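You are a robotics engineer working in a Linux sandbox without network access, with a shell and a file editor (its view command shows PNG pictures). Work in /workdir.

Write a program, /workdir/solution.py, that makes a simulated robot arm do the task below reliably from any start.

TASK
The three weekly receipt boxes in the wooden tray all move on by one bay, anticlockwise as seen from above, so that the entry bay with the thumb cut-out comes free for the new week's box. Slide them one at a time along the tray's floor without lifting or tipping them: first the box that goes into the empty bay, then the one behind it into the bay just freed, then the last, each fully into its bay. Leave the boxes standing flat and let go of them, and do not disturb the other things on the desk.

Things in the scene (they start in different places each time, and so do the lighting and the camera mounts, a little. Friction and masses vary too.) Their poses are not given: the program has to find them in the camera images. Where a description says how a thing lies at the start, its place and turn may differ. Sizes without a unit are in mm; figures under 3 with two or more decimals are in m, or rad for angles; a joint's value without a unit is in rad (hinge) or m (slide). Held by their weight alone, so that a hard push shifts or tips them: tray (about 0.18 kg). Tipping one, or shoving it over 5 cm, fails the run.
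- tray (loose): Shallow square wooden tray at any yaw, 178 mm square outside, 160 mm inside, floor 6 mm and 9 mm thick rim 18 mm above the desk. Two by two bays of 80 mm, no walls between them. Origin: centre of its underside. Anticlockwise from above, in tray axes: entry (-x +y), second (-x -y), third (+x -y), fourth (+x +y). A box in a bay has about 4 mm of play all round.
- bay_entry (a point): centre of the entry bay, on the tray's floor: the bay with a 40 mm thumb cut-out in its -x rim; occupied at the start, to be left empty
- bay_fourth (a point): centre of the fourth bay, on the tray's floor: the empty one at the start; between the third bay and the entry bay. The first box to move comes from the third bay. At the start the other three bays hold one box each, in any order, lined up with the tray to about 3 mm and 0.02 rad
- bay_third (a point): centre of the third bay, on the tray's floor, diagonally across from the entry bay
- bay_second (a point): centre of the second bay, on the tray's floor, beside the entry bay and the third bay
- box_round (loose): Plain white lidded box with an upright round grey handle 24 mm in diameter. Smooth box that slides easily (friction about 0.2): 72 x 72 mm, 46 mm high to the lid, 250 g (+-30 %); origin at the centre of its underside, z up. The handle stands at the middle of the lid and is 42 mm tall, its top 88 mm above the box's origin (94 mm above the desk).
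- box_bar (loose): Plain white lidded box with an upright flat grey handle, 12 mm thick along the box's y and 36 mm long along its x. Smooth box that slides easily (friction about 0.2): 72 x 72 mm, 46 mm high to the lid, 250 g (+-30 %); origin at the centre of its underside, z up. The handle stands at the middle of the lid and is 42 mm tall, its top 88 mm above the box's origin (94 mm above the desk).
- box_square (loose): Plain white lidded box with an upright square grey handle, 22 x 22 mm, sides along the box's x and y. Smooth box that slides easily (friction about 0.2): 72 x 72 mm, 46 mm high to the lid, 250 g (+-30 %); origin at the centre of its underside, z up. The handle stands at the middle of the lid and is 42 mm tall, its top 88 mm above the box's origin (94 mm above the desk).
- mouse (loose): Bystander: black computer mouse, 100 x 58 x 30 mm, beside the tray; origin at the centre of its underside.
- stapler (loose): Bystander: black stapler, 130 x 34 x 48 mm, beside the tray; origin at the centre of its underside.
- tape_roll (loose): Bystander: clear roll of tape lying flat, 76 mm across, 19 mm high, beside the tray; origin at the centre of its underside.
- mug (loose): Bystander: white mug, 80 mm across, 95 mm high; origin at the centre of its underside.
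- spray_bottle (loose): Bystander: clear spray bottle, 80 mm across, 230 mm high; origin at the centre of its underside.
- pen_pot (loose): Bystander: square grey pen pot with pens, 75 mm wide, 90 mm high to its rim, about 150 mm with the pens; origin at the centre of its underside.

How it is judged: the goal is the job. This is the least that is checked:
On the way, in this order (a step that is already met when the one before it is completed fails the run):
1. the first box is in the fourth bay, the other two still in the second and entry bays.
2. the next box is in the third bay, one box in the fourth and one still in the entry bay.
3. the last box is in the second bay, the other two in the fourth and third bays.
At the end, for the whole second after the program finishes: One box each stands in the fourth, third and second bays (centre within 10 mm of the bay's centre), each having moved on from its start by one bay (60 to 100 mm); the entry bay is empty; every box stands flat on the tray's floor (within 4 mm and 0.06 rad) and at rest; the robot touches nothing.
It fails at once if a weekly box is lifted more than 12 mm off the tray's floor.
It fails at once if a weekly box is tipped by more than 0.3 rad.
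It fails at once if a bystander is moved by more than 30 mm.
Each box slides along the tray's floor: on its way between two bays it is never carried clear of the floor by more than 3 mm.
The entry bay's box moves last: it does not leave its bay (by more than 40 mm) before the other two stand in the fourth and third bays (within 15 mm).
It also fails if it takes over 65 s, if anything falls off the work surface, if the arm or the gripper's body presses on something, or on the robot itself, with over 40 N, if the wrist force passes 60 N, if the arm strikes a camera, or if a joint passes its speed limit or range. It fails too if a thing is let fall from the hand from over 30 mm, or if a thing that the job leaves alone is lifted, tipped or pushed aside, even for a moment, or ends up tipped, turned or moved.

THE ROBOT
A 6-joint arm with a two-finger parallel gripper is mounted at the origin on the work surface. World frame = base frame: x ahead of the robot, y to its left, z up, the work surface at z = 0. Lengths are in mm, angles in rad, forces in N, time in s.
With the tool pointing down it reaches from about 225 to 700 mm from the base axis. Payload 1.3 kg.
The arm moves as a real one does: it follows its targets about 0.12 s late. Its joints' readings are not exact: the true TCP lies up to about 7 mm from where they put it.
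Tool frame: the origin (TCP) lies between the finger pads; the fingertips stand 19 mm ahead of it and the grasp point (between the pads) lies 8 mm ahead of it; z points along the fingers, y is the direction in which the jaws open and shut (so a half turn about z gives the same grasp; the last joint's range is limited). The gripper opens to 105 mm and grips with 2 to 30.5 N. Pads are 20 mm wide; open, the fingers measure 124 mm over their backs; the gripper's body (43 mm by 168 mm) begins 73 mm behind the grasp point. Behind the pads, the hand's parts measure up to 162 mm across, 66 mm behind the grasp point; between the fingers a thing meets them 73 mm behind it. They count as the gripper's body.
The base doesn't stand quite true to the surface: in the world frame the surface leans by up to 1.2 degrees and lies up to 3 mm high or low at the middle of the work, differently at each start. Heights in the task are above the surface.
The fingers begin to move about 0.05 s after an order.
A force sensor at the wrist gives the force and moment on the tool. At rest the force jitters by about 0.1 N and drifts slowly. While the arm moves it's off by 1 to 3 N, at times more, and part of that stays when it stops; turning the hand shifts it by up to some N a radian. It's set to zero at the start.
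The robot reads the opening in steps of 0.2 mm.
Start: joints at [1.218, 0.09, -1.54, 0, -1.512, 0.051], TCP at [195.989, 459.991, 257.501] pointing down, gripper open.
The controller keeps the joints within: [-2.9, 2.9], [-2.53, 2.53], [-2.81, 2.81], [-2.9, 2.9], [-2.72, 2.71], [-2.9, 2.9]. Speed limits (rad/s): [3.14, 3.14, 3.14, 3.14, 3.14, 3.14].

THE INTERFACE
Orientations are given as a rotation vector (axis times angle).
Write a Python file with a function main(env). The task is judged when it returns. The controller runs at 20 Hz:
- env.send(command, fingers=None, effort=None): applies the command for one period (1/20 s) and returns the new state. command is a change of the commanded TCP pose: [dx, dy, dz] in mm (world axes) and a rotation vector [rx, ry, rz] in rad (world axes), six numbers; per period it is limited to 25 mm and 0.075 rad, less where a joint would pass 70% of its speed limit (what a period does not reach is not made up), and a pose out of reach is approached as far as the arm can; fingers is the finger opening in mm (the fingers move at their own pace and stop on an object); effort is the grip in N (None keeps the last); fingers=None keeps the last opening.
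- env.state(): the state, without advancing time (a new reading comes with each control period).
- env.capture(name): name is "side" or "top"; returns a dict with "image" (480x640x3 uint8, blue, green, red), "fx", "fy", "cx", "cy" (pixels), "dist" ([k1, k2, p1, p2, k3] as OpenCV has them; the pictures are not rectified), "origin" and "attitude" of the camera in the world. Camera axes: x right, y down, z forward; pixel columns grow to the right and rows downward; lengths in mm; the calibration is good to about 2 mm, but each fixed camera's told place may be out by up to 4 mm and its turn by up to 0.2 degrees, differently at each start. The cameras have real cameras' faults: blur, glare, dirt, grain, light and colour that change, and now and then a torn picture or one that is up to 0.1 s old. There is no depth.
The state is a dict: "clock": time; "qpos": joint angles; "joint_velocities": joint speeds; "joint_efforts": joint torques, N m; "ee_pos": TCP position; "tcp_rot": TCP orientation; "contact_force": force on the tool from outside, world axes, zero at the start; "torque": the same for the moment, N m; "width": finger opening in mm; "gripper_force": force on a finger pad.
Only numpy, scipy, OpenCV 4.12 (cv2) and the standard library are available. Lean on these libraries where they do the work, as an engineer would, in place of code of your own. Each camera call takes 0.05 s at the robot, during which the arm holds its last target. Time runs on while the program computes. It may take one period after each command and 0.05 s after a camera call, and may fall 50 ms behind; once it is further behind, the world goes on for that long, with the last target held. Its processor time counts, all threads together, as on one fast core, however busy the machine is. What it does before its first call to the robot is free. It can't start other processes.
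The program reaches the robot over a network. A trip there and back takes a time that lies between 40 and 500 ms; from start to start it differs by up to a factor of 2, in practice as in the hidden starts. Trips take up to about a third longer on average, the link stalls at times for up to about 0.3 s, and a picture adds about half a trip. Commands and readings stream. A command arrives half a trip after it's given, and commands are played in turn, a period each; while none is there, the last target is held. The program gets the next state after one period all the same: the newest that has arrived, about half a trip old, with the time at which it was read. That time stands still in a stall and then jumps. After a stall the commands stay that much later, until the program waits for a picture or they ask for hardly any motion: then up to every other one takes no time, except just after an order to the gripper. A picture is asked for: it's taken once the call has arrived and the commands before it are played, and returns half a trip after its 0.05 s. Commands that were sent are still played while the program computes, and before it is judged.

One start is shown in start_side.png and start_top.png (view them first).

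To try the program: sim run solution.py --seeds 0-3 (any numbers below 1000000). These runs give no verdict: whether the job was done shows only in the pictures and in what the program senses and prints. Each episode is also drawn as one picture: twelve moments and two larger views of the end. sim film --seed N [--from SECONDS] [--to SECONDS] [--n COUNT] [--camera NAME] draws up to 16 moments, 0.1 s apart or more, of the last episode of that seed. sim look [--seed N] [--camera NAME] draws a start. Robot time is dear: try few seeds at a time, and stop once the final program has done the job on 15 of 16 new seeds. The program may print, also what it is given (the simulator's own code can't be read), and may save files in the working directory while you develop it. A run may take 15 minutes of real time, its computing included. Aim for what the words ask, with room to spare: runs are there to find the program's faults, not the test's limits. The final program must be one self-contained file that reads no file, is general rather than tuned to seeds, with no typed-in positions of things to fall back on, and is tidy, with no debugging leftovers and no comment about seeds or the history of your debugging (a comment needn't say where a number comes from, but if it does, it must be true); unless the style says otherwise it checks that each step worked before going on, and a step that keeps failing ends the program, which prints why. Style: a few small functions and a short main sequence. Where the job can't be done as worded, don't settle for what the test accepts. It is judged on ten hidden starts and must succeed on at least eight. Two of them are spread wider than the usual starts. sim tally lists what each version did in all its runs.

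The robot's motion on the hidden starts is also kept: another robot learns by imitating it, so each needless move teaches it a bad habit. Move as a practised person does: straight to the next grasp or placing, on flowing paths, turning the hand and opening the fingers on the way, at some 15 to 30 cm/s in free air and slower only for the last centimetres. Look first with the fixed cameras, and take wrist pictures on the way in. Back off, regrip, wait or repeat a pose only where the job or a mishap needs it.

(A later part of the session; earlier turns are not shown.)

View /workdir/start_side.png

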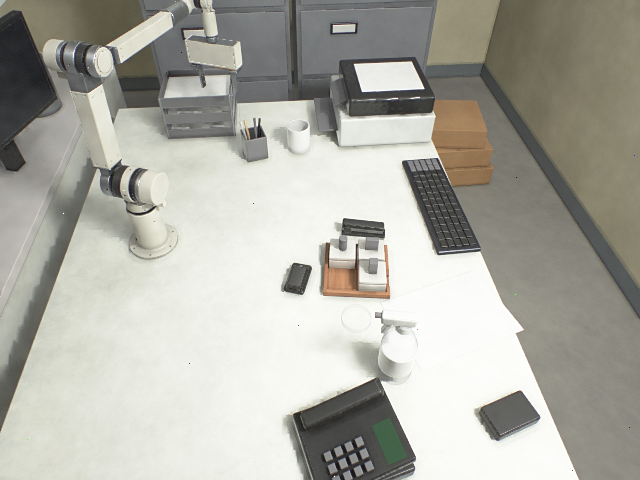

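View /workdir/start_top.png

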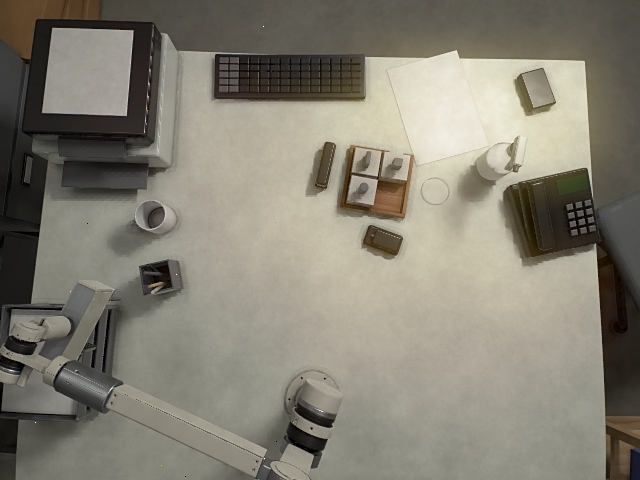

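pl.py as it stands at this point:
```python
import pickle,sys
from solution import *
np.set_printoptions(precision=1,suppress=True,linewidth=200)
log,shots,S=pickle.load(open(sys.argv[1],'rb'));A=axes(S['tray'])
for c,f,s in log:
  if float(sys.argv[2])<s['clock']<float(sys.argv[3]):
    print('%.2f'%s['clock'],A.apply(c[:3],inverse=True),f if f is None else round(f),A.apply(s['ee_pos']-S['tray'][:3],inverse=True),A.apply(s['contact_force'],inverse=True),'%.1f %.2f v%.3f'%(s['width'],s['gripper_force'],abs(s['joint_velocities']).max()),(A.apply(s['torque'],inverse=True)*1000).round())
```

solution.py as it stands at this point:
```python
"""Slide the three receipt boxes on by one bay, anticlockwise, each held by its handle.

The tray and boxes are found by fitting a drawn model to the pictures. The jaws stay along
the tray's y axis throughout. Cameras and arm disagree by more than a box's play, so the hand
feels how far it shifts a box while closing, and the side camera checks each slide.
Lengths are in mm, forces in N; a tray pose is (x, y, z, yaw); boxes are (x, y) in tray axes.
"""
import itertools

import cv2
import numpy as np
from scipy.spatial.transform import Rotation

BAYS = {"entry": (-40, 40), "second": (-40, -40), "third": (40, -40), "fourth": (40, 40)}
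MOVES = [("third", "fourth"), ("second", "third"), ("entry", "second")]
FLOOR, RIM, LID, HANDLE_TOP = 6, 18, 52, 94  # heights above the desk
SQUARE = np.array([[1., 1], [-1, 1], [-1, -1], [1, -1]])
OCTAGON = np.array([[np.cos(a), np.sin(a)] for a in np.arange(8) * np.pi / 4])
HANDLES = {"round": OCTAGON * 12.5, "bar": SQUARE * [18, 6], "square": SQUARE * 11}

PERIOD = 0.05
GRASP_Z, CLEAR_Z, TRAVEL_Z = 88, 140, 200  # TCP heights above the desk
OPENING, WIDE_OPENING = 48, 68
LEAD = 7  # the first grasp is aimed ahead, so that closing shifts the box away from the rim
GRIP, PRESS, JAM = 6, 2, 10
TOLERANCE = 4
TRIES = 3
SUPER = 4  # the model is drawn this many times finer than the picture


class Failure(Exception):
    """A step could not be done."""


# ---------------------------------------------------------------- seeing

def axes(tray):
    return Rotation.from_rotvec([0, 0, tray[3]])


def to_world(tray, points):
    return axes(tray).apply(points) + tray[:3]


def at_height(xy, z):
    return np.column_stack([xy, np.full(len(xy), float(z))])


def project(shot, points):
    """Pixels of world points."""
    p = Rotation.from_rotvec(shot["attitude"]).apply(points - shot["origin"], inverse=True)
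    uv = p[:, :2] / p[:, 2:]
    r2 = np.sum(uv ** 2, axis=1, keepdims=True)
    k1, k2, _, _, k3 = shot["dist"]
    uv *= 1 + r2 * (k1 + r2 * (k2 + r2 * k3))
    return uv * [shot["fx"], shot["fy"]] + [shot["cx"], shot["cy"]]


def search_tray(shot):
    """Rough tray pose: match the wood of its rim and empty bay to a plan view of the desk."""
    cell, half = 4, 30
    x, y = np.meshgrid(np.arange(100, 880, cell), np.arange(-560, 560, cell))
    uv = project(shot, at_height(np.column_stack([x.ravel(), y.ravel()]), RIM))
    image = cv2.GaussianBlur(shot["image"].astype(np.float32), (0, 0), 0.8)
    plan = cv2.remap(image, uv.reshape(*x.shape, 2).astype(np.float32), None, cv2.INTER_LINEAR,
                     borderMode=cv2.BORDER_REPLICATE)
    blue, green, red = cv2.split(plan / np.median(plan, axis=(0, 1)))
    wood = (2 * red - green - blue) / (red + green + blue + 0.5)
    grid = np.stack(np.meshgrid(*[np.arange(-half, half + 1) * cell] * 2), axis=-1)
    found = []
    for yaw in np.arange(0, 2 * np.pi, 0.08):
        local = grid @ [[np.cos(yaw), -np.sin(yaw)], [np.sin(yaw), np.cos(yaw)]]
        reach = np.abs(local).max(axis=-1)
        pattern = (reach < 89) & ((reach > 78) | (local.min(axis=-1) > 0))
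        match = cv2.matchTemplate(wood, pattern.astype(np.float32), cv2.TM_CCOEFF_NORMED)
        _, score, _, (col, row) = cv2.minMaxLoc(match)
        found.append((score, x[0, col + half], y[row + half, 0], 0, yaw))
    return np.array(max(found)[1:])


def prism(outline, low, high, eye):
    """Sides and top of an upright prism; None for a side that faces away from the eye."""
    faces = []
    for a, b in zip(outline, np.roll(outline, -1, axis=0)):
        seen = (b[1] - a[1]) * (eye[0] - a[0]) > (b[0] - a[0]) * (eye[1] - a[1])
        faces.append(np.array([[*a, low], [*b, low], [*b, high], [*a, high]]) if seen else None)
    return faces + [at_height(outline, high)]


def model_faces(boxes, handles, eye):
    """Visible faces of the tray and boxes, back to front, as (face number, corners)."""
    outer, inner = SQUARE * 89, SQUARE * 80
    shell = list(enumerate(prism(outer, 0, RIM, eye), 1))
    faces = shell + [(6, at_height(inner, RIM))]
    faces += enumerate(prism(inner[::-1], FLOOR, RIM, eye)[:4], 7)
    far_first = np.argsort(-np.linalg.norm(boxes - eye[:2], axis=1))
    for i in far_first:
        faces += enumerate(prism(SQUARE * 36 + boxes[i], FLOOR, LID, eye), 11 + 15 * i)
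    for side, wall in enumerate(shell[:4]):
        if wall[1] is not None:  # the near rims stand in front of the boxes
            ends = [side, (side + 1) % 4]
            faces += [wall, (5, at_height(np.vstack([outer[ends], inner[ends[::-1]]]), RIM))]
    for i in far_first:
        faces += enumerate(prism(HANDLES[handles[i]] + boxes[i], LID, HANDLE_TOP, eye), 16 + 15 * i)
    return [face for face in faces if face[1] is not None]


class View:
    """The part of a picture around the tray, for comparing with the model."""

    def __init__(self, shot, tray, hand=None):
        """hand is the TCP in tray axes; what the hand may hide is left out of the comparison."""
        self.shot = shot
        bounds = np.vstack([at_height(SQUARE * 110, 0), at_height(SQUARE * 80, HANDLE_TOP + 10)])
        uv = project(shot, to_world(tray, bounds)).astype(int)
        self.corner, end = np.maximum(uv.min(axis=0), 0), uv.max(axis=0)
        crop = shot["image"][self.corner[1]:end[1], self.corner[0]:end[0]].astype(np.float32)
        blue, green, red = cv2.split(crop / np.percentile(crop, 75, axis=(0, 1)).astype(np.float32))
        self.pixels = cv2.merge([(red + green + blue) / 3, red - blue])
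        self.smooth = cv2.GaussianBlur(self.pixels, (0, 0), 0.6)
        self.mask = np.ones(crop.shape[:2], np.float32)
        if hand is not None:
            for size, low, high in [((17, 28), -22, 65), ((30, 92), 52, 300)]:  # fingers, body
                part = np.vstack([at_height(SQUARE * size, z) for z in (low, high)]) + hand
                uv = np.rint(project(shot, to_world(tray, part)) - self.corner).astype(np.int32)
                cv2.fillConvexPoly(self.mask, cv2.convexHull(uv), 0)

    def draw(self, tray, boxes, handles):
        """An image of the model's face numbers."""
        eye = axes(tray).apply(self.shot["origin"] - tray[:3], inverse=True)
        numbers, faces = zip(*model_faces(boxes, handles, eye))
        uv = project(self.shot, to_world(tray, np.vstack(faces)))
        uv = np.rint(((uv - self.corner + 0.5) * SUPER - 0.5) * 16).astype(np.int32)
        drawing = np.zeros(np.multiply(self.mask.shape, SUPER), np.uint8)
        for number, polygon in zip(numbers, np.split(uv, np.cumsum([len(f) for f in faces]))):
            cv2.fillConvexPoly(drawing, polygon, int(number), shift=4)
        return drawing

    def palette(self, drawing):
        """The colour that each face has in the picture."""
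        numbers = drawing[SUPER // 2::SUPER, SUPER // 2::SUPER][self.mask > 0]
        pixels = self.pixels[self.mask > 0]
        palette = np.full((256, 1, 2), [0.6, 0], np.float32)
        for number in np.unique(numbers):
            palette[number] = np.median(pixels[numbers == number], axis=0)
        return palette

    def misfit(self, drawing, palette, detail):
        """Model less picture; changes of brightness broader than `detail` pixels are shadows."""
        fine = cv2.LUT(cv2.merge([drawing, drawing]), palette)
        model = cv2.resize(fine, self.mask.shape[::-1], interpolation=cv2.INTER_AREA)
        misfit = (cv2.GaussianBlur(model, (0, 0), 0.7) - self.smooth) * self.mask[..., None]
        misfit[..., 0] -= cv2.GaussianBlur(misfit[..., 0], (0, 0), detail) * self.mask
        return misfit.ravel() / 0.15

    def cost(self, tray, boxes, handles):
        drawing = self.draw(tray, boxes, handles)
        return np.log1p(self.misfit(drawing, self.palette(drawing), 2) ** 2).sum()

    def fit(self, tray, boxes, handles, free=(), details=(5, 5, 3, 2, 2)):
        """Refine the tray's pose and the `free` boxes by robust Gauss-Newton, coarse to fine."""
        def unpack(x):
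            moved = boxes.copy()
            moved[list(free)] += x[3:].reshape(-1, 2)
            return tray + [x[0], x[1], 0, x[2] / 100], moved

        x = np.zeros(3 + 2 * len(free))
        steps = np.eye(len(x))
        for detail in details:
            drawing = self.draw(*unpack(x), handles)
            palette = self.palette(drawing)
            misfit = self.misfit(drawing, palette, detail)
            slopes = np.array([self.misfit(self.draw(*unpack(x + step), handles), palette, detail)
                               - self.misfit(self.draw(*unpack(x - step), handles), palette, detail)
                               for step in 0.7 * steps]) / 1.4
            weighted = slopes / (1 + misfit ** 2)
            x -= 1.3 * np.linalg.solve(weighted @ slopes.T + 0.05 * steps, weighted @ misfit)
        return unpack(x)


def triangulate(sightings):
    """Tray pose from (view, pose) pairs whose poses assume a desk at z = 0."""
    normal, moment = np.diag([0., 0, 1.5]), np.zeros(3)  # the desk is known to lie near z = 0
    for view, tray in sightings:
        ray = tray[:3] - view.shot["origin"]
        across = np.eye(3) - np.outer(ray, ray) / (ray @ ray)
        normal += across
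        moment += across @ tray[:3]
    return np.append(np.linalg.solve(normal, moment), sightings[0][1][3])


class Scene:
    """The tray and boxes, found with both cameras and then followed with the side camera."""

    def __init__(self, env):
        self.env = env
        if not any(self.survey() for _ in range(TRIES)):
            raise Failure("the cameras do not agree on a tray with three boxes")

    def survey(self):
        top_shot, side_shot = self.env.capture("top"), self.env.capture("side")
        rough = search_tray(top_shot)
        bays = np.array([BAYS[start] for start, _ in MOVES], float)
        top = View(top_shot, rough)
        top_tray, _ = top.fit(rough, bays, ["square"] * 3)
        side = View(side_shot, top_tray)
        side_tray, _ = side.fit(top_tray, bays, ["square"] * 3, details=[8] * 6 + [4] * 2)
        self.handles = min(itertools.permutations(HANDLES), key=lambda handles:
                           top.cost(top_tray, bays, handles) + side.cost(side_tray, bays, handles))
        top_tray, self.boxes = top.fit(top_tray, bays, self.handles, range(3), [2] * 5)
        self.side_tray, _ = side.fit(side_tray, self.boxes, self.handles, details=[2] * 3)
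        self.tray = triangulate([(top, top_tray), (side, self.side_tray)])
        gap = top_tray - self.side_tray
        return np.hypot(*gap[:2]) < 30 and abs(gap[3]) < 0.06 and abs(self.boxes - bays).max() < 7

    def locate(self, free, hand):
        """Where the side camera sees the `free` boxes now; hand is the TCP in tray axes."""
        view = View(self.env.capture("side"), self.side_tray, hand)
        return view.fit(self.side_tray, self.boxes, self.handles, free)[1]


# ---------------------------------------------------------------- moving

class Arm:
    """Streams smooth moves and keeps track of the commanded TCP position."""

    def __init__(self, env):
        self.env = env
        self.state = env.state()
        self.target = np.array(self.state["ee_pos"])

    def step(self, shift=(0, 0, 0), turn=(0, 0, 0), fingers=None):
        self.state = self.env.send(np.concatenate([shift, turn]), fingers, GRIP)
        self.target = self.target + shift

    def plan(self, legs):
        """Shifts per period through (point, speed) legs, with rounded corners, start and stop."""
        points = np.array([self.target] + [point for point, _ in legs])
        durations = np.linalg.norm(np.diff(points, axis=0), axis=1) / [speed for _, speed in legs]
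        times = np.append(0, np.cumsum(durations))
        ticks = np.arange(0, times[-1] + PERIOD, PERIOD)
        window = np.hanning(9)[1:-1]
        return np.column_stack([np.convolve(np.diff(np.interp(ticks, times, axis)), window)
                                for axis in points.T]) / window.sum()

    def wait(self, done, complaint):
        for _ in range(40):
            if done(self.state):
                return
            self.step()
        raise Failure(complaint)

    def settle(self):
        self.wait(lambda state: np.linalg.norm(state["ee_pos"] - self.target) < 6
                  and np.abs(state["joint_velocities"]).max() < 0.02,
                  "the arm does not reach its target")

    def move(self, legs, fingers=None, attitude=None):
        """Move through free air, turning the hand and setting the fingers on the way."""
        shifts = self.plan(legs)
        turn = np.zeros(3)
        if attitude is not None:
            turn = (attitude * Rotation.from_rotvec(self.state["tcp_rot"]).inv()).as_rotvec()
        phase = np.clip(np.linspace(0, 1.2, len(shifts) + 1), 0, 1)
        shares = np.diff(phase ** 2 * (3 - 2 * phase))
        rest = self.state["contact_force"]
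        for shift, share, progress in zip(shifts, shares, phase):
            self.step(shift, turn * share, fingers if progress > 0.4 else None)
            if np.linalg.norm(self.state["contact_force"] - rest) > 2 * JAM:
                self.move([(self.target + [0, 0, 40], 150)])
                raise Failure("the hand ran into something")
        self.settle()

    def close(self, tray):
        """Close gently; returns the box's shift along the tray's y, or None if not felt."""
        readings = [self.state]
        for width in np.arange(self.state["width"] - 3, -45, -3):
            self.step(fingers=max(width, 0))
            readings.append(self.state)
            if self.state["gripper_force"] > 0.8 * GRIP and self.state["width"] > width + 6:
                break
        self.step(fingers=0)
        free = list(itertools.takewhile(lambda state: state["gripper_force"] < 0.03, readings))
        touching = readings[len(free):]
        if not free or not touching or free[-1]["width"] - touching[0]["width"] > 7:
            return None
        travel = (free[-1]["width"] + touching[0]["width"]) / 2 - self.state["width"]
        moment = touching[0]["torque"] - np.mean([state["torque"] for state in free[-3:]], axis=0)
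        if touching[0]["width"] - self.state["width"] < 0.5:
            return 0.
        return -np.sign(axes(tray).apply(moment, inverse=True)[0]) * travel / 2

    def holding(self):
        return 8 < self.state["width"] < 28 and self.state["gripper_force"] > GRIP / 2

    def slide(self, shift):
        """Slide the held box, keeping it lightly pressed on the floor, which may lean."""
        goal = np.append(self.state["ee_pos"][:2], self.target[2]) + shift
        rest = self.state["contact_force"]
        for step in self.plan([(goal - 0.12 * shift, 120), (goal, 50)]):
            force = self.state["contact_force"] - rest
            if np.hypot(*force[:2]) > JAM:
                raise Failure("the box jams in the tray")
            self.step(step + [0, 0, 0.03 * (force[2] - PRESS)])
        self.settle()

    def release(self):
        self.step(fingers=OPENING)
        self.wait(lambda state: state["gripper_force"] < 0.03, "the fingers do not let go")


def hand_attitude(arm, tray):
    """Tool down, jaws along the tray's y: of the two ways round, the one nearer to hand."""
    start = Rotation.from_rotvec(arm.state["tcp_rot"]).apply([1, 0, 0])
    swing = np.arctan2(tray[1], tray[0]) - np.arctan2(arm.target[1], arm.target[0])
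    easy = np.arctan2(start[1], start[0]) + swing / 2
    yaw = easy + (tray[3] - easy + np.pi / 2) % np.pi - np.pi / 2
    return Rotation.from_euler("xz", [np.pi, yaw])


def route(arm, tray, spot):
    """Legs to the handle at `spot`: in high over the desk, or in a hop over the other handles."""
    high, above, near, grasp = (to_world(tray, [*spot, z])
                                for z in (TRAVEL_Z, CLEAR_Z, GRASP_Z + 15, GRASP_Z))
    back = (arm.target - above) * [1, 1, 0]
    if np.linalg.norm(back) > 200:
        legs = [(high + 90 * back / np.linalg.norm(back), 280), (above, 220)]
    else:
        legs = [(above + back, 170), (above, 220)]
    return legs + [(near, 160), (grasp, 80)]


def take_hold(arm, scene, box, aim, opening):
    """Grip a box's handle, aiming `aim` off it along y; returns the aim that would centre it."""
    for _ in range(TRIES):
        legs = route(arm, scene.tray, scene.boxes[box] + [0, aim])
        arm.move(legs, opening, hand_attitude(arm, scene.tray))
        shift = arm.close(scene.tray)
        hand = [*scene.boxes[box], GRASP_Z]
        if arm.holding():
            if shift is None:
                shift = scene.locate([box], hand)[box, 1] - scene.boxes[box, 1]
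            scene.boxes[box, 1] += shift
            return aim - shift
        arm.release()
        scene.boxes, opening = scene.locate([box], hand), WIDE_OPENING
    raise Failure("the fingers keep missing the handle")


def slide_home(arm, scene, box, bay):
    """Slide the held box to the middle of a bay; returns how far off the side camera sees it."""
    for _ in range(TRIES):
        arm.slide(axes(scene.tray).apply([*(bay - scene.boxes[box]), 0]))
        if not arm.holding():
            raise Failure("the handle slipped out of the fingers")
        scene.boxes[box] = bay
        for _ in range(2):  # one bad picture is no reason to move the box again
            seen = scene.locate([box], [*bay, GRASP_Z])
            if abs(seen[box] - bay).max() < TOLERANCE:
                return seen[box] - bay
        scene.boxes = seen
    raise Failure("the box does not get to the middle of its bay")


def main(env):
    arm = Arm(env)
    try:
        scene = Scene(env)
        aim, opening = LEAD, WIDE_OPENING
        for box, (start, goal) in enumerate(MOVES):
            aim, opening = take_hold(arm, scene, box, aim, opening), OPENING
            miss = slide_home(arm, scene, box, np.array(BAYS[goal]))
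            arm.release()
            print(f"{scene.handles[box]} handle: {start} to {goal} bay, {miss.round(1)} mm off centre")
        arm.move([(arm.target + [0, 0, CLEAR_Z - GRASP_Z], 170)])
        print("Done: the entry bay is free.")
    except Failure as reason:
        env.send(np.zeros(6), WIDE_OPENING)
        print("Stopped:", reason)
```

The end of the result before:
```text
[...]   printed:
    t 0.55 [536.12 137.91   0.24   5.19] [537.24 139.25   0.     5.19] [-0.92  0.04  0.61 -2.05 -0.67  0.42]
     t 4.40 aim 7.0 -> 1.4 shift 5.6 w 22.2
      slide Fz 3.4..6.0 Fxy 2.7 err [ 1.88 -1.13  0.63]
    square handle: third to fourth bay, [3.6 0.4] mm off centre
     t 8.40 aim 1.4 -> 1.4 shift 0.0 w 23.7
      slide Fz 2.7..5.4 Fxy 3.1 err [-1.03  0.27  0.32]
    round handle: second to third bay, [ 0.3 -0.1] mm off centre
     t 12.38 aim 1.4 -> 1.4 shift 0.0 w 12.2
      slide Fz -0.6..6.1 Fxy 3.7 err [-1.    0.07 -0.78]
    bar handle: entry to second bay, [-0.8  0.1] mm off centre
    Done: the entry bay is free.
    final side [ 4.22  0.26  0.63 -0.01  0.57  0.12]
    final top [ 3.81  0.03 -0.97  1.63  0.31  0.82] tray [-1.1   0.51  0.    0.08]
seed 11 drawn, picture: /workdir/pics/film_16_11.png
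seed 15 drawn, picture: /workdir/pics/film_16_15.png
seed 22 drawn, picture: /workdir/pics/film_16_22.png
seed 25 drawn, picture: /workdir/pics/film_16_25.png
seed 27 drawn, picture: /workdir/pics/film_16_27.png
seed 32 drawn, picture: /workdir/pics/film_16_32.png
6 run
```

```bash
cd /workdir; python3 pl.py data/r625*.pkl 13.6 16.6
cat > tune.py <<'E'
import pickle,glob,sys,numpy as np,types
from multiprocessing import Pool
src=open('solution.py').read()
D=[pickle.load(open(f,'rb'))[1:] for f in sorted(glob.glob('data/r*.pkl'))]
np.set_printoptions(precision=1,suppress=True,linewidth=200)
def run(a):
    g,cw,sg,det,rob,box=a
    s=src.replace('cv2.split(crop / np.percentile(crop, 75, axis=(0, 1)).astype(np.float32))','cv2.split((crop / np.percentile(crop, 75, axis=(0, 1)).astype(np.float32))**%r/%r)'%(g,g**.5)).replace('red - blue])','%r*(red - blue)])'%cw).replace('(0, 0), 0.7)','(0, 0), %r)'%sg).replace('/ 0.15','/ %r'%rob).replace('SQUARE * 36','SQUARE * %r'%box)
    m=types.ModuleType('m');exec(s,m.__dict__)
    B0=np.array([m.BAYS[a] for a,_ in m.MOVES],float);B1=np.array([m.BAYS[a] for _,a in m.MOVES],float)
    dt=[];ds=[];ts=[];o=[];tw=[];os_=[]
    for shots,S in D:
        r=[]
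        for (c,t) in ((shots[0][1],S['tray']*[1,1,0,1]),(shots[1][1],S['side_tray'])):
            c2=shots[-2 if c is shots[0][1] else -1][1]
            t0,b0=m.View(c,t).fit(t,B0,S['handles'],range(3),[5,5,3]+[det]*6)
            t1,b1=m.View(c2,t).fit(t,B1,S['handles'],range(3),[5,5,3]+[det]*6)
            r.append(((t1-t0)*[1,1,1,100],np.vstack([b0-B0,b1-B1])))
        dt.append(r[0][0]);ds.append(r[1][0]);e=r[1][1]-r[0][1];ts.append(e);tw.append(m.axes(t).apply(m.at_height(e,0))[:,:2]);o.append(r[0][1][:3]);os_.append(r[1][1][:3])
    rms=lambda x:np.sqrt(np.mean(np.square(x)))
    return '%s tray top %.2f side %.2f | s-t %.2f max %.1f world mean %s | init top %.2f %s side %.2f'%(a,rms(dt),rms(ds),rms(ts),np.abs(ts).max(),np.mean(tw,axis=(0,1)),rms(o),np.mean(o,axis=0).ravel(),rms(os_))
if __name__=='__main__':
    A=eval(sys.argv[1])
    with Pool(4) as p:
        for r in p.imap(run,A):print(r)
E
OMP_NUM_THREADS=1 python3 tune.py "[(g,cw,sg,det,.15,36) for g in (1,1.6,2.2) for cw in (.5,1) for sg in (.6,.8) for det in (1.3,2)]"
```

```text
13.62 [0. 0. 0.] 3 [-40.6  48.1  89.2] [-0.3 -0.2  0.4] 12.0 6.00 v0.005 [-120.  -14.   -9.]
13.68 [0. 0. 0.] 0 [-40.6  48.1  89.2] [-0.4 -0.1  0.7] 12.0 6.00 v0.002 [-65.   8. -10.]
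13.72 [ 0.  -0.2 -0.1] None [-40.6  48.1  89.2] [-0.4 -0.   0.7] 12.0 6.00 v0.002 [-63.  19.  -6.]
13.77 [ 0.  -1.  -0.1] None [-40.6  48.1  89.2] [-0.4  0.1  0.8] 12.0 6.00 v0.002 [-75.  24.  -7.]
13.82 [ 0.  -2.2 -0.1] None [-40.6  48.1  89.2] [-0.5  0.1  0.7] 12.0 6.00 v0.004 [-72.   7.  -5.]
13.87 [ 0.  -3.7 -0.1] None [-40.6  48.1  89.2] [-0.6  0.2  3.1] 12.0 6.00 v0.005 [-47.  40. -12.]
13.92 [ 0. -5.  0.] None [-40.6  48.1  89.2] [-1.5  0.3  8.4] 12.0 6.00 v0.029 [-24. 185. -22.]
13.97 [ 0.  -5.8  0.2] None [-40.5  47.6  89.2] [-0.8  2.8  7.2] 12.0 6.01 v0.099 [327.  97. -19.]
14.02 [ 0.  -6.   0.1] None [-40.4  45.3  89.2] [-0.3  2.4  7.2] 12.0 6.01 v0.176 [327.  29.  -7.]
14.07 [ 0.  -6.   0.1] None [-40.4  41.2  89.3] [-0.2  2.6  7.1] 12.0 6.01 v0.234 [301.  26.  -1.]
14.12 [ 0.  -6.   0.1] None [-40.4  36.   89.4] [-0.8  2.9  7.1] 12.0 6.01 v0.270 [265.  11.  -4.]
14.17 [ 0.  -6.   0.1] None [-40.4  30.2  89.5] [-0.5  2.3  6.9] 12.0 6.01 v0.278 [260.  18.  -1.]
14.22 [ 0.  -6.   0.1] None [-40.3  24.2  89.5] [-0.1  2.6  7.4] 12.0 6.01 v0.281 [258.   5.   0.]
14.27 [ 0.  -6.   0.1] None [-40.3  18.1  89.6] [-0.3  2.8  7.1] 12.0 6.01 v0.277 [271.  -4.   2.]
14.32 [ 0.  -5.8  0.1] None [-40.3  12.   89.7] [-0.3  2.6  7.4] 12.0 6.01 v0.271 [245.  -1.  -5.]
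14.37 [ 0.  -5.2  0.1] None [-40.2   6.   89.8] [-0.1  2.7  7.9] 12.0 6.01 v0.262 [249.  -3.  -5.]
14.43 [ 0.  -4.5  0.2] None [-40.2  -1.   89.9] [-0.8  1.7  7.5] 12.0 6.00 v0.250 [252. -35. -10.]
14.47 [ 0.  -3.6  0.1] None [-40.2  -5.8  90. ] [0.  2.3 7.1] 12.0 6.00 v0.236 [226. -15.  -4.]
14.52 [ 0.  -2.7  0.1] None [-40.2 -11.3  90.1] [-0.1  1.3  7.1] 12.0 6.00 v0.210 [226. -38.  -4.]
14.57 [ 0.  -2.   0.1] None [-40.2 -16.1  90.1] [-0.8  2.3  7.1] 12.0 6.00 v0.177 [198. -51.   2.]
14.62 [ 0.  -1.3  0.1] None [-40.2 -20.6  90.2] [-0.1  2.   6. ] 12.0 6.00 v0.135 [193. -33.  -5.]
14.67 [ 0.  -0.7  0.1] None [-40.2 -23.2  90.2] [-0.5  1.4  6.1] 12.0 6.00 v0.107 [194. -40.   1.]
14.72 [ 0.  -0.3  0.1] None [-40.2 -25.6  90.3] [-0.2  1.5  5.6] 12.0 6.00 v0.077 [199. -48.   1.]
14.77 [ 0.  -0.1  0.1] None [-40.3 -27.3  90.3] [-0.2  1.8  5.2] 12.0 6.00 v0.052 [194. -51.   0.]
14.82 [0. 0. 0.] None [-40.3 -28.3  90.3] [-0.3  2.2  5.1] 12.0 6.00 v0.029 [184. -60.   9.]
14.87 [0. 0. 0.] None [-40.3 -28.9  90.3] [-0.   2.   5.3] 12.0 6.00 v0.015 [180. -76.  -2.]
15.29 [ 0.  -0.1 -0.1] None [-40.4 -29.2  90.3] [-0.   1.9  5.5] 12.0 6.00 v0.002 [192. -74.  -1.]
15.34 [ 0.1 -0.2 -0.1] None [-40.4 -29.2  90.3] [-0.1  1.9  5.5] 12.0 6.00 v0.002 [197. -87.   1.]
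15.39 [ 0.1 -0.4 -0.1] None [-40.4 -29.2  90.3] [-0.3  2.1  5.5] 12.0 6.00 v0.002 [211. -97.   5.]
15.44 [ 0.1 -0.5 -0.1] None [-40.4 -29.2  90.3] [-0.4  2.2  5.5] 12.0 6.00 v0.007 [240. -36. -12.]
15.49 [ 0.1 -0.4 -0.1] None [-40.3 -29.3  90.3] [-0.5  2.3  6.3] 12.0 6.00 v0.009 [243.   7. -11.]
15.54 [ 0.1 -0.2 -0. ] None [-40.3 -29.6  90.3] [-0.5  2.2  6.1] 12.0 6.00 v0.012 [218.  23.  -9.]
15.59 [ 0.  -0.1 -0. ] None [-40.2 -29.9  90.3] [-0.7  1.9  6.3] 12.0 6.00 v0.013 [231.  35.  -9.]
15.82 [0. 0. 0.] 48 [-39.9 -30.7  90.3] [-0.8  2.1  6.5] 12.0 6.00 v0.001 [228.  57.  -1.]
15.88 [0. 0. 0.] None [-39.9 -30.7  90.3] [-1.1  2.   6.4] 12.0 6.00 v0.003 [211.  56. -12.]
15.93 [0. 0. 0.] None [-40.7 -31.6  89. ] [-0.6  0.4  0.1] 16.9 0.00 v0.053 [-7. -8. -1.]
15.97 [0.  0.  0.3] None [-41.3 -32.6  88. ] [-0.5 -0.2 -0.8] 26.1 0.00 v0.034 [-14.  -1.   0.]
16.02 [0.  0.  1.4] None [-41.5 -33.2  87.5] [-0.6  0.   0. ] 36.6 0.00 v0.012 [-11. -18.  -1.]
16.07 [0.  0.  3.2] None [-41.3 -33.5  87.5] [-0.4  0.1  0.4] 44.1 0.00 v0.011 [-11. -31.  -6.]
16.12 [0.  0.  5.3] None [-41.1 -33.8  87.8] [-0.3  0.   0. ] 46.6 0.00 v0.024 [  7. -28. -24.]
16.18 [0.  0.  7.1] None [-41.5 -34.2  88.9] [-0.  -0.  -0.4] 47.6 0.00 v0.092 [ -5. -16. -12.]
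16.23 [0.  0.  8.2] None [-42.3 -34.9  91. ] [-0.2 -0.1 -0.5] 47.8 0.00 v0.155 [-12.  -6.  -5.]
16.27 [0.  0.  8.2] None [-42.8 -35.4  95.2] [-0.4  0.4 -0.4] 48.1 0.00 v0.216 [-29.  -5.   3.]
16.33 [0.  0.  7.3] None [-42.4 -35.3 103.2] [-0.7  0.  -0.4] 48.1 0.00 v0.273 [  5. -21.   2.]
16.38 [0.  0.  5.5] None [-41.7 -34.8 112. ] [-1.2 -0.6 -0.2] 48.1 0.00 v0.294 [  4. -19.   0.]
16.43 [0.  0.  3.4] None [-41.  -34.4 119.7] [-0.8 -0.2  0.5] 48.1 0.00 v0.288 [ -2. -31.  -8.]
16.48 [0.  0.  1.6] None [-40.2 -33.9 128.2] [-0.1  0.3  0.8] 48.1 0.00 v0.253 [ 10. -21.   1.]
16.52 [0.  0.  0.4] None [-39.7 -33.6 135. ] [-0.5 -0.3  0.9] 48.1 0.00 v0.189 [  4. -12.  -7.]
16.57 [0. 0. 0.] None [-39.4 -33.4 139.7] [-0.2  0.6  0.3] 48.1 0.00 v0.127 [  1. -29.   0.]
(1, 0.5, 0.6, 1.3, 0.15, 36) tray top 0.52 side 0.31 | s-t 1.45 max 4.7 world mean [-0.1 -0.9] | init top 1.21 [-0.6  0.1 -0.2 -0.2 -0.3 -0.2] side 1.66
(1, 0.5, 0.6, 2, 0.15, 36) tray top 0.50 side 0.33 | s-t 1.41 max 5.3 world mean [ 0.1 -0.7] | init top 1.23 [-0.1  0.2  0.1 -0.1 -0.  -0.1] side 1.71
(1, 0.5, 0.8, 1.3, 0.15, 36) tray top 0.62 side 0.29 | s-t 1.57 max 5.3 world mean [ 0.2 -1.1] | init top 1.29 [-0.5 -0.1  0.  -0.3 -0.2 -0.5] side 1.67
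(1, 0.5, 0.8, 2, 0.15, 36) tray top 0.63 side 0.31 | s-t 1.58 max 5.7 world mean [ 0.5 -0.8] | init top 1.55 [ 0.3  0.1  0.3 -0.3  0.1 -0.3] side 1.85
(1, 1, 0.6, 1.3, 0.15, 36) tray top 0.53 side 0.35 | s-t 1.56 max 4.7 world mean [-0.1 -1.2] | init top 1.05 [-0.7  0.2 -0.4 -0.2 -0.5 -0.4] side 1.65
(1, 1, 0.6, 2, 0.15, 36) tray top 0.52 side 0.34 | s-t 1.46 max 5.2 world mean [-0.1 -1. ] | init top 1.00 [-0.5  0.3 -0.2 -0.1 -0.4 -0.2] side 1.61
(1, 1, 0.8, 1.3, 0.15, 36) tray top 0.56 side 0.42 | s-t 1.83 max 5.3 world mean [-0.1 -1.7] | init top 1.11 [-1.   0.1 -0.2 -0.  -0.6 -0.5] side 1.74
(1, 1, 0.8, 2, 0.15, 36) tray top 0.51 side 0.37 | s-t 1.65 max 5.7 world mean [ 0.1 -1.4] | init top 0.98 [-0.5  0.4 -0.1  0.1 -0.4 -0.1] side 1.78
(1.6, 0.5, 0.6, 1.3, 0.15, 36) tray top 0.48 side 0.24 | s-t 1.46 max 4.7 world mean [ 0.1 -0.8] | init top 1.41 [-0.4 -0.1 -0.2 -0.4 -0.2 -0.5] side 1.59
(1.6, 0.5, 0.6, 2, 0.15, 36) tray top 0.43 side 0.28 | s-t 1.55 max 5.4 world mean [ 0.4 -0.7] | init top 1.45 [-0.3  0.1 -0.  -0.4 -0.2 -0.4] side 1.67
(1.6, 0.5, 0.8, 1.3, 0.15, 36) tray top 0.60 side 0.24 | s-t 1.76 max 6.1 world mean [ 0.4 -1.3] | init top 1.27 [-0.6 -0.  -0.3 -0.2 -0.3 -0.5] side 1.72
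(1.6, 0.5, 0.8, 2, 0.15, 36) tray top 0.51 side 0.25 | s-t 1.77 max 6.5 world mean [ 0.7 -1. ] | init top 1.39 [-0.2  0.   0.  -0.3 -0.1 -0.3] side 1.84
(1.6, 1, 0.6, 1.3, 0.15, 36) tray top 0.61 side 0.29 | s-t 1.87 max 6.1 world mean [ 0.1 -1.8] | init top 1.19 [-0.9 -0.1 -0.8 -0.3 -0.7 -0.6] side 1.65
(1.6, 1, 0.6, 2, 0.15, 36) tray top 0.55 side 0.31 | s-t 1.62 max 5.5 world mean [ 0.3 -1.4] | init top 1.03 [-0.5  0.2 -0.5 -0.2 -0.5 -0.4] side 1.62
(1.6, 1, 0.8, 1.3, 0.15, 36) tray top 0.69 side 0.34 | s-t 2.14 max 6.7 world mean [ 0.3 -2.2] | init top 1.40 [-1.3 -0.2 -0.8 -0.3 -0.9 -0.8] side 1.69
(1.6, 1, 0.8, 2, 0.15, 36) tray top 0.62 side 0.34 | s-t 1.88 max 6.3 world mean [ 0.5 -1.8] | init top 1.10 [-0.7  0.1 -0.4 -0.2 -0.6 -0.4] side 1.64
(2.2, 0.5, 0.6, 1.3, 0.15, 36) tray top 0.44 side 0.26 | s-t 1.62 max 4.7 world mean [ 0.4 -1.1] | init top 1.38 [-0.5 -0.1 -0.3 -0.5 -0.2 -0.5] side 1.60
(2.2, 0.5, 0.6, 2, 0.15, 36) tray top 0.45 side 0.35 | s-t 1.68 max 6.3 world mean [ 0.5 -1. ] | init top 1.41 [-0.3 -0.  -0.2 -0.4 -0.3 -0.5] side 1.74
(2.2, 0.5, 0.8, 1.3, 0.15, 36) tray top 0.61 side 0.54 | s-t 1.87 max 6.6 world mean [ 0.6 -1.5] | init top 1.47 [-0.9 -0.4 -0.5 -0.6 -0.5 -0.8] side 1.66
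(2.2, 0.5, 0.8, 2, 0.15, 36) tray top 0.47 side 0.75 | s-t 2.03 max 6.5 world mean [ 1.1 -1.2] | init top 1.46 [-0.4 -0.2 -0.2 -0.5 -0.3 -0.6] side 1.97
(2.2, 1, 0.6, 1.3, 0.15, 36) tray top 0.75 side 0.28 | s-t 2.13 max 6.3 world mean [ 0.3 -2.1] | init top 1.44 [-1.1 -0.4 -1.  -0.6 -1.1 -1. ] side 1.58
(2.2, 1, 0.6, 2, 0.15, 36) tray top 0.58 side 0.25 | s-t 1.86 max 6.2 world mean [ 0.3 -1.6] | init top 1.15 [-0.7 -0.2 -0.6 -0.5 -0.6 -0.6] side 1.59
(2.2, 1, 0.8, 1.3, 0.15, 36) tray top 0.86 side 0.28 | s-t 2.64 max 7.4 world mean [ 0.4 -2.8] | init top 1.81 [-1.6 -0.7 -1.3 -0.6 -1.3 -1.1] side 1.71
(2.2, 1, 0.8, 2, 0.15, 36) tray top 0.70 side 0.30 | s-t 2.27 max 6.8 world mean [ 0.8 -2.1] | init top 1.37 [-1.  -0.5 -0.7 -0.6 -0.7 -0.9] side 1.74
```

```bash
cd /workdir; OMP_NUM_THREADS=1 python3 tune.py "[(1,.8,sg,2,rob,b) for sg in (.45,.6) for rob in (.08,.15) for b in (35,35.6,36.4)]"
python3 - <<'E'
s=open('solution.py').read()
def rep(a,b):
    global s
    assert s.count(a)==1,a
    s=s.replace(a,b)
rep('''OPENING, WIDE_OPENING = 48, 68
LEAD = 7  # the first grasp is aimed ahead, so that closing shifts the box away from the rim
GRIP, PRESS, JAM = 6, 2, 10
TOLERANCE = 4
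''','''ROOM, FIRST_ROOM = 22, 48  # opening beyond a handle's thickness, with and without a felt aim
LEAD = 8  # the first grasp is aimed ahead, so that closing shifts the box away from the rim
GRIP, PRESS, JAM = 6, 2, 10
DRAG = 1  # the arm stops about this far short with a box in tow
TOLERANCE = 6  # a box's play, plus what the side camera may be out by
''')
rep('(0, 0), 0.7)','(0, 0), 0.6)')
rep('red - blue])','0.8 * (red - blue)])')
rep('progress > 0.4','progress > 0.55')
rep('''        self.step(fingers=0)
''','''        self.step((self.state["ee_pos"] - self.target) * [1, 1, 0], fingers=0)  # take up slack
''')
rep('''        goal = np.append(self.state["ee_pos"][:2], self.target[2]) + shift
''','''        goal = self.target + shift * (1 + DRAG / np.linalg.norm(shift))
''')
rep('''        self.step(fingers=OPENING)
''','''        self.step(fingers=self.state["width"] + ROOM)
''')
rep('''def take_hold(arm, scene, box, aim, opening):''','''def take_hold(arm, scene, box, aim, room):''')
rep('''        arm.move(legs, opening, hand''','''        thickness = np.ptp(HANDLES[scene.handles[box]][:, 1])
        arm.move(legs, thickness + room, hand''')
rep('''scene.boxes, opening = scene.locate([box], hand), WIDE_OPENING''','''scene.boxes[box], room = scene.locate(box, hand), FIRST_ROOM''')
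rep('''scene.locate([box], hand)[box, 1] -''','''scene.locate(box, hand)[1] -''')
rep('''            seen = scene.locate([box], [*bay, GRASP_Z])
            if abs(seen[box] - bay).max() < TOLERANCE:
                return seen[box] - bay
        scene.boxes = seen
''','''            miss = scene.locate(box, [*bay, GRASP_Z]) - bay
            if abs(miss).max() < TOLERANCE:
                return miss
        scene.boxes[box] += miss * (abs(miss) >= TOLERANCE)
''')
rep('''    def locate(self, free, hand):
        """Where the side camera sees the `free` boxes now; hand is the TCP in tray axes."""
        view = View(self.env.capture("side"), self.side_tray, hand)
        return view.fit(self.side_tray, self.boxes, self.handles, free)[1]
''','''    def locate(self, box, hand):
        """Where the side camera sees a box now; hand is the TCP in tray axes."""
        view = View(self.env.capture("side"), self.side_tray, hand)
        _, boxes = view.fit(self.side_tray, self.boxes, self.handles, [box], [8, 8, 5, 5, 3, 2, 2])
        return np.clip(boxes[box], -44, 44)  # the rim allows no more
''')
rep('aim, opening = LEAD, WIDE_OPENING','aim, room = LEAD, FIRST_ROOM')
rep('aim, opening = take_hold(arm, scene, box, aim, opening), OPENING','aim, room = take_hold(arm, scene, box, aim, room), ROOM')
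rep('env.send(np.zeros(6), WIDE_OPENING)','arm.step(fingers=min(arm.state["width"] + ROOM, 105))')
open('solution.py','w').write(s)
d=open('dbg.txt').read()
d=d.replace("print('final side',(s.locate(range(3),[-40,-40,140])-s.boxes).ravel())","pass")
open('dbg.txt','w').write(d)
E
cat > stress.py <<'E'
import pickle,glob
from solution import *
np.set_printoptions(precision=1,suppress=True,linewidth=220)
rng=np.random.default_rng(0)
B1=np.array([BAYS[a] for _,a in MOVES],float)
class E:
    def __init__(s,**k): s.k=k
    def capture(s,n): return s.k[n]
def bottle(c,tray):
    c=dict(c);im=c['image'].copy();u,v=project(c,tray[None,:3])[0].astype(int)
    u+=rng.integers(-30,30);v+=rng.integers(0,15);col=np.percentile(im[v-60:v+60,u-60:u+60],80,axis=(0,1))
    cv2.rectangle(im,(u-18,v),(u+18,v+14),col*1.05,-1);cv2.rectangle(im,(u-6,v),(u+8,v+30),col*.85,-1);cv2.circle(im,(u,v+45),20,col*.95,-1)
    c['image']=im;return c
def torn(c,tray):
    c=dict(c);im=c['image'].copy();u,v=project(c,tray[None,:3])[0].astype(int);v+=rng.integers(-20,20)
    im[v:]=np.roll(im[v:],rng.choice([-8,-4,4,8]),axis=1);c['image']=im;return c
for f in sorted(glob.glob('data/r*.pkl')):
    _,shots,S=pickle.load(open(f,'rb'));top,side=shots[0][1],shots[1][1]
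    s=Scene(E(top=top,side=side));print(f,s.tray,s.handles==S['handles'])
    for name,e in (('bottle',E(top=top,side=bottle(side,s.tray))),('bottle',E(top=top,side=bottle(side,s.tray))),('torn top',E(top=torn(top,s.tray),side=side)),('torn side',E(top=top,side=torn(side,s.tray)))):
        q=Scene.__new__(Scene);q.env=e;ok=q.survey();print('   ',name,ok,(q.tray-s.tray)*[1,1,1,100],q.handles==s.handles,abs(q.boxes-s.boxes).max().round(1))
    if len(shots)!=8 and len(shots)!=7: continue
    for b in range(3):
        c=shots[2+b][1];out=[]
        for off,cc in (((0,0),c),((0,0),bottle(c,s.tray)),((9,0),c),((-9,0),c),((0,9),c),((0,-9),c)):
            s.env=E(side=cc);s.boxes[b]=B1[b]+off;out.append(s.locate(b,[*B1[b],GRASP_Z])-B1[b])
        s.boxes[b]=B1[b];print('     box',b,*out)
E
python3 stress.py
```

```text
(1, 0.8, 0.45, 2, 0.08, 35) tray top 0.53 side 0.23 | s-t 1.35 max 3.7 world mean [-0.6 -0.9] | init top 1.19 [-0.4  0.3 -0.4 -0.2 -0.6 -0.1] side 1.40
(1, 0.8, 0.45, 2, 0.08, 35.6) tray top 0.50 side 0.26 | s-t 1.39 max 4.1 world mean [-0.6 -0.7] | init top 1.08 [-0.3  0.2 -0.5 -0.3 -0.4 -0.2] side 1.41
(1, 0.8, 0.45, 2, 0.08, 36.4) tray top 0.53 side 0.23 | s-t 1.38 max 4.1 world mean [ 0.  -0.7] | init top 1.03 [-0.3  0.2 -0.5 -0.2 -0.5 -0.4] side 1.40
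(1, 0.8, 0.45, 2, 0.15, 35) tray top 0.53 side 0.25 | s-t 1.35 max 3.8 world mean [-0.4 -0.8] | init top 1.20 [-0.4  0.3 -0.4 -0.3 -0.5 -0.2] side 1.48
(1, 0.8, 0.45, 2, 0.15, 35.6) tray top 0.55 side 0.30 | s-t 1.27 max 3.8 world mean [-0.4 -0.6] | init top 1.16 [-0.3  0.2 -0.3 -0.3 -0.3 -0.2] side 1.53
(1, 0.8, 0.45, 2, 0.15, 36.4) tray top 0.46 side 0.31 | s-t 1.40 max 3.7 world mean [ 0.2 -0.6] | init top 1.16 [-0.3  0.1 -0.2 -0.2 -0.3 -0.4] side 1.56
(1, 0.8, 0.6, 2, 0.08, 35) tray top 0.52 side 0.27 | s-t 1.36 max 4.4 world mean [-0.4 -1. ] | init top 1.07 [-0.5  0.4 -0.4 -0.1 -0.6 -0. ] side 1.53
(1, 0.8, 0.6, 2, 0.08, 35.6) tray top 0.45 side 0.27 | s-t 1.39 max 4.5 world mean [-0.4 -0.9] | init top 1.00 [-0.4  0.4 -0.4 -0.1 -0.4 -0. ] side 1.48
(1, 0.8, 0.6, 2, 0.08, 36.4) tray top 0.50 side 0.20 | s-t 1.42 max 4.6 world mean [ 0.1 -1. ] | init top 0.94 [-0.4  0.2 -0.3  0.  -0.3 -0.4] side 1.50
(1, 0.8, 0.6, 2, 0.15, 35) tray top 0.47 side 0.26 | s-t 1.34 max 5.5 world mean [-0.2 -0.9] | init top 1.08 [-0.3  0.2 -0.2 -0.1 -0.3 -0.1] side 1.63
(1, 0.8, 0.6, 2, 0.15, 35.6) tray top 0.49 side 0.30 | s-t 1.28 max 4.9 world mean [-0.1 -0.8] | init top 1.02 [-0.3  0.3 -0.1 -0.1 -0.3 -0.1] side 1.59
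(1, 0.8, 0.6, 2, 0.15, 36.4) tray top 0.43 side 0.27 | s-t 1.52 max 5.4 world mean [ 0.3 -0.9] | init top 1.12 [-0.1  0.2 -0.   0.  -0.1 -0.3] side 1.70
data/r474_-130.pkl [ 474.8 -129.9    0.2    3.7] True
    bottle True [ 0.1 -0.1 -0.1  0. ] True 0.0
    bottle True [ 0.1 -0.1 -0.   0. ] True 0.0
    torn top True [-0.9 14.  -3.9  0.4] True 2.0
    torn side True [-2.7 -3.2 -1.7  0. ] False 0.1
     box 0 [2.8 1.1] [-1.8  0.6] [3.2 1.2] [1.9 0.7] [3.  1.4] [3.  1.5]
     box 1 [2.5 1.4] [3.8 1. ] [4.  1.8] [-2.6  1.2] [ 4.  11.9] [4.  1.3]
     box 2 [-0.1  0.9] [-0.2 -1.8] [-0.4  0.8] [-0.4  1. ] [-0.6  1.1] [-0.2  1.1]
data/r483_-140.pkl [ 483.4 -140.     0.6    5.2] True
    bottle True [ 0.2 -0.2 -0.1  0. ] True 0.0
    bottle True [ 0.4 -0.5 -0.3  0. ] True 0.0
    torn top False [-0.2 -9.4  1.8  8.4] True 6.9
    torn side False [ 7.1 -0.2 -0.2  0. ] True 0.0
     box 0 [ 2.2 -1.6] [ 3.3 -3.4] [ 2.4 -1.9] [ 1.4 -1.5] [ 1.5 -1.4] [ 1.9 -1.7]
     box 1 [ 1.1 -0. ] [ 2.  -0.5] [ 1.7 -0. ] [-6.6  0.3] [-0.4  1.6] [-0.1  0.1]
     box 2 [2.5 0.3] [2.3 0. ] [6.9 0.7] [1.6 0.1] [2.  0.1] [2.5 0.3]
data/r515_54.pkl [515.4  55.3   0.3   3.4] True
    bottle True [-0.2 -0.4 -0.3  0. ] True 0.0
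    bottle True [-1.1 -1.5 -0.9  0. ] True 0.0
    torn top True [ -1.8 -23.6  -1.2  -0.5] True 2.9
    torn side True [ 4.1 -0.5 -0.4  0.1] False 0.2
     box 0 [1.1 2.9] [1.3 3.3] [0.9 2.9] [-0.6  1.4] [0.4 2.8] [-2.4 -5.6]
     box 1 [ 1.8 -2.4] [-0.6 -4. ] [ 2.3 -0.1] [-0.2 -4. ] [2.2 4.1] [ 1.9 -4. ]
     box 2 [1.9 0.9] [1.8 0.8] [1.9 0.9] [-4.  -0.1] [1.9 0.9] [1.9 0.9]
data/r536_137.pkl [536.2 138.1   0.2   5.2] True
    bottle True [0. 0. 0. 0.] True 0.0
    bottle True [0.  0.1 0.1 0. ] True 0.0
    torn top False [  75.7   41.7    0.6 -151.2] False 3.6
    torn side True [ 2.7 -0.6 -0.6  0. ] True 0.0
     box 0 [ 4.  -0.2] [ 4. -2.] [3.9 0.2] [3.6 0.2] [3.5 0.3] [ 3.8 -0. ]
     box 1 [ 0.4 -0.2] [-1.7  0.3] [0.2 0. ] [0.3 0. ] [ 0.3 -0.2] [ 0.1 -0. ]
     box 2 [-0.3  0.2] [-1.  -0.1] [-0.4 -0. ] [-0.1  0.3] [-0.4  0.2] [-0.3  0.1]
data/r542_-123.pkl [ 542.4 -123.4    0.4    1. ] True
    bottle True [-0.1 -0.2 -0.1  0. ] True 0.0
    bottle True [ 0.1 -0.  -0.   0. ] True 0.0
    torn top True [ 0.7 -1.8  0.4  1.4] True 4.9
    torn side True [-0.3 -0.5 -0.3  0. ] True 0.0
     box 0 [-0.9 -0.1] [-0.9  0.7] [-0.8 -0. ] [-0.9 -0.1] [-0.7  0.1] [-0.8 -0.1]
     box 1 [-1.4  2. ] [-1.9  0.1] [-1.2  2.2] [-1.2  2.3] [-1.1  2.4] [-1.8 -1.1]
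     box 2 [-1.9 -0.7] [-2.5 -1.4] [-0.4  2.6] [-2.1 -0.7] [-2.   2.3] [-2.  -0.7]
data/r547_194.pkl [547.8 195.3  -0.5   3.5] True
    bottle True [-0.  -0.3 -0.2  0. ] True 0.0
    bottle True [ 0.1 -0.4 -0.3  0. ] True 0.0
    torn top True [-0.4 -4.1  0.7  5.5] True 4.8
    torn side True [ 4.3 -1.1 -1.1  0. ] True 0.0
     box 0 [3.3 2.8] [2.4 3.8] [3.3 2.7] [3.3 3.3] [3.2 3.3] [3.3 2.9]
     box 1 [ 0.4 -0.2] [ 0.9 -0.7] [0.6 0.5] [0.6 1. ] [ 0.6 -0.3] [0.7 0.2]
     box 2 [1.3 1.9] [0.9 1.8] [1.7 2.4] [0.6 1.4] [1.2 2.5] [1.3 0.7]
data/r594_-139.pkl [ 594.7 -139.3   -0.     3.3] True
    bottle True [ 0. -0. -0.  0.] True 0.0
    bottle True [ 0.1 -0.1 -0.   0. ] True 0.0
    torn top True [-0.5  1.1 -0.6 -1.9] True 5.9
    torn side False [ 2.6 -0.9 -0.6  0. ] True 0.0
     box 0 [1.3 1. ] [1.  0.8] [1.3 0.9] [-6.   1.3] [1.3 1.1] [1.4 0.3]
     box 1 [0.2 0.3] [0.2 0.1] [0.2 0.5] [-7. -2.] [0.1 1.7] [0.2 0.2]
     box 2 [-2.5  0.2] [-2.7  0.5] [-2.6  0.1] [-2.6  0.2] [-2.6  0.1] [-2.5  0.2]
data/r615_28.pkl [615.5  28.3  -2.7   2.8] True
    bottle True [0.7 1.8 1.1 0. ] True 0.0
    bottle True [0.8 1.9 1.2 0. ] True 0.0
    torn top True [ 0.7 25.4  1.   0.3] False 3.7
    torn side True [0.4 0.8 0.5 0. ] True 0.0
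     box 0 [1.  0.5] [ 2.1 -1. ] [1.2 0.8] [1.  0.7] [1.  1.2] [ 1.  -0.3]
     box 1 [-1.2 -2. ] [-1.2 -2.2] [ 4. -3.] [-1.4 -2. ] [-1.7 17. ] [-1.2 -1.9]
     box 2 [2.  3.9] [-2.1  1.5] [3.1 4.1] [0.2 3.3] [2. 4.] [2.1 3. ]
data/r625_-174.pkl [ 625.4 -174.5    0.3    5.5] True
    bottle True [ 0. -0. -0.  0.] True 0.0
    bottle True [ 0. -0. -0.  0.] True 0.0
    torn top True [  61.8  -66.5    0.5 -474. ] False 3.5
    torn side True [-0.2 -0.3 -0.1  0. ] True 0.0
```

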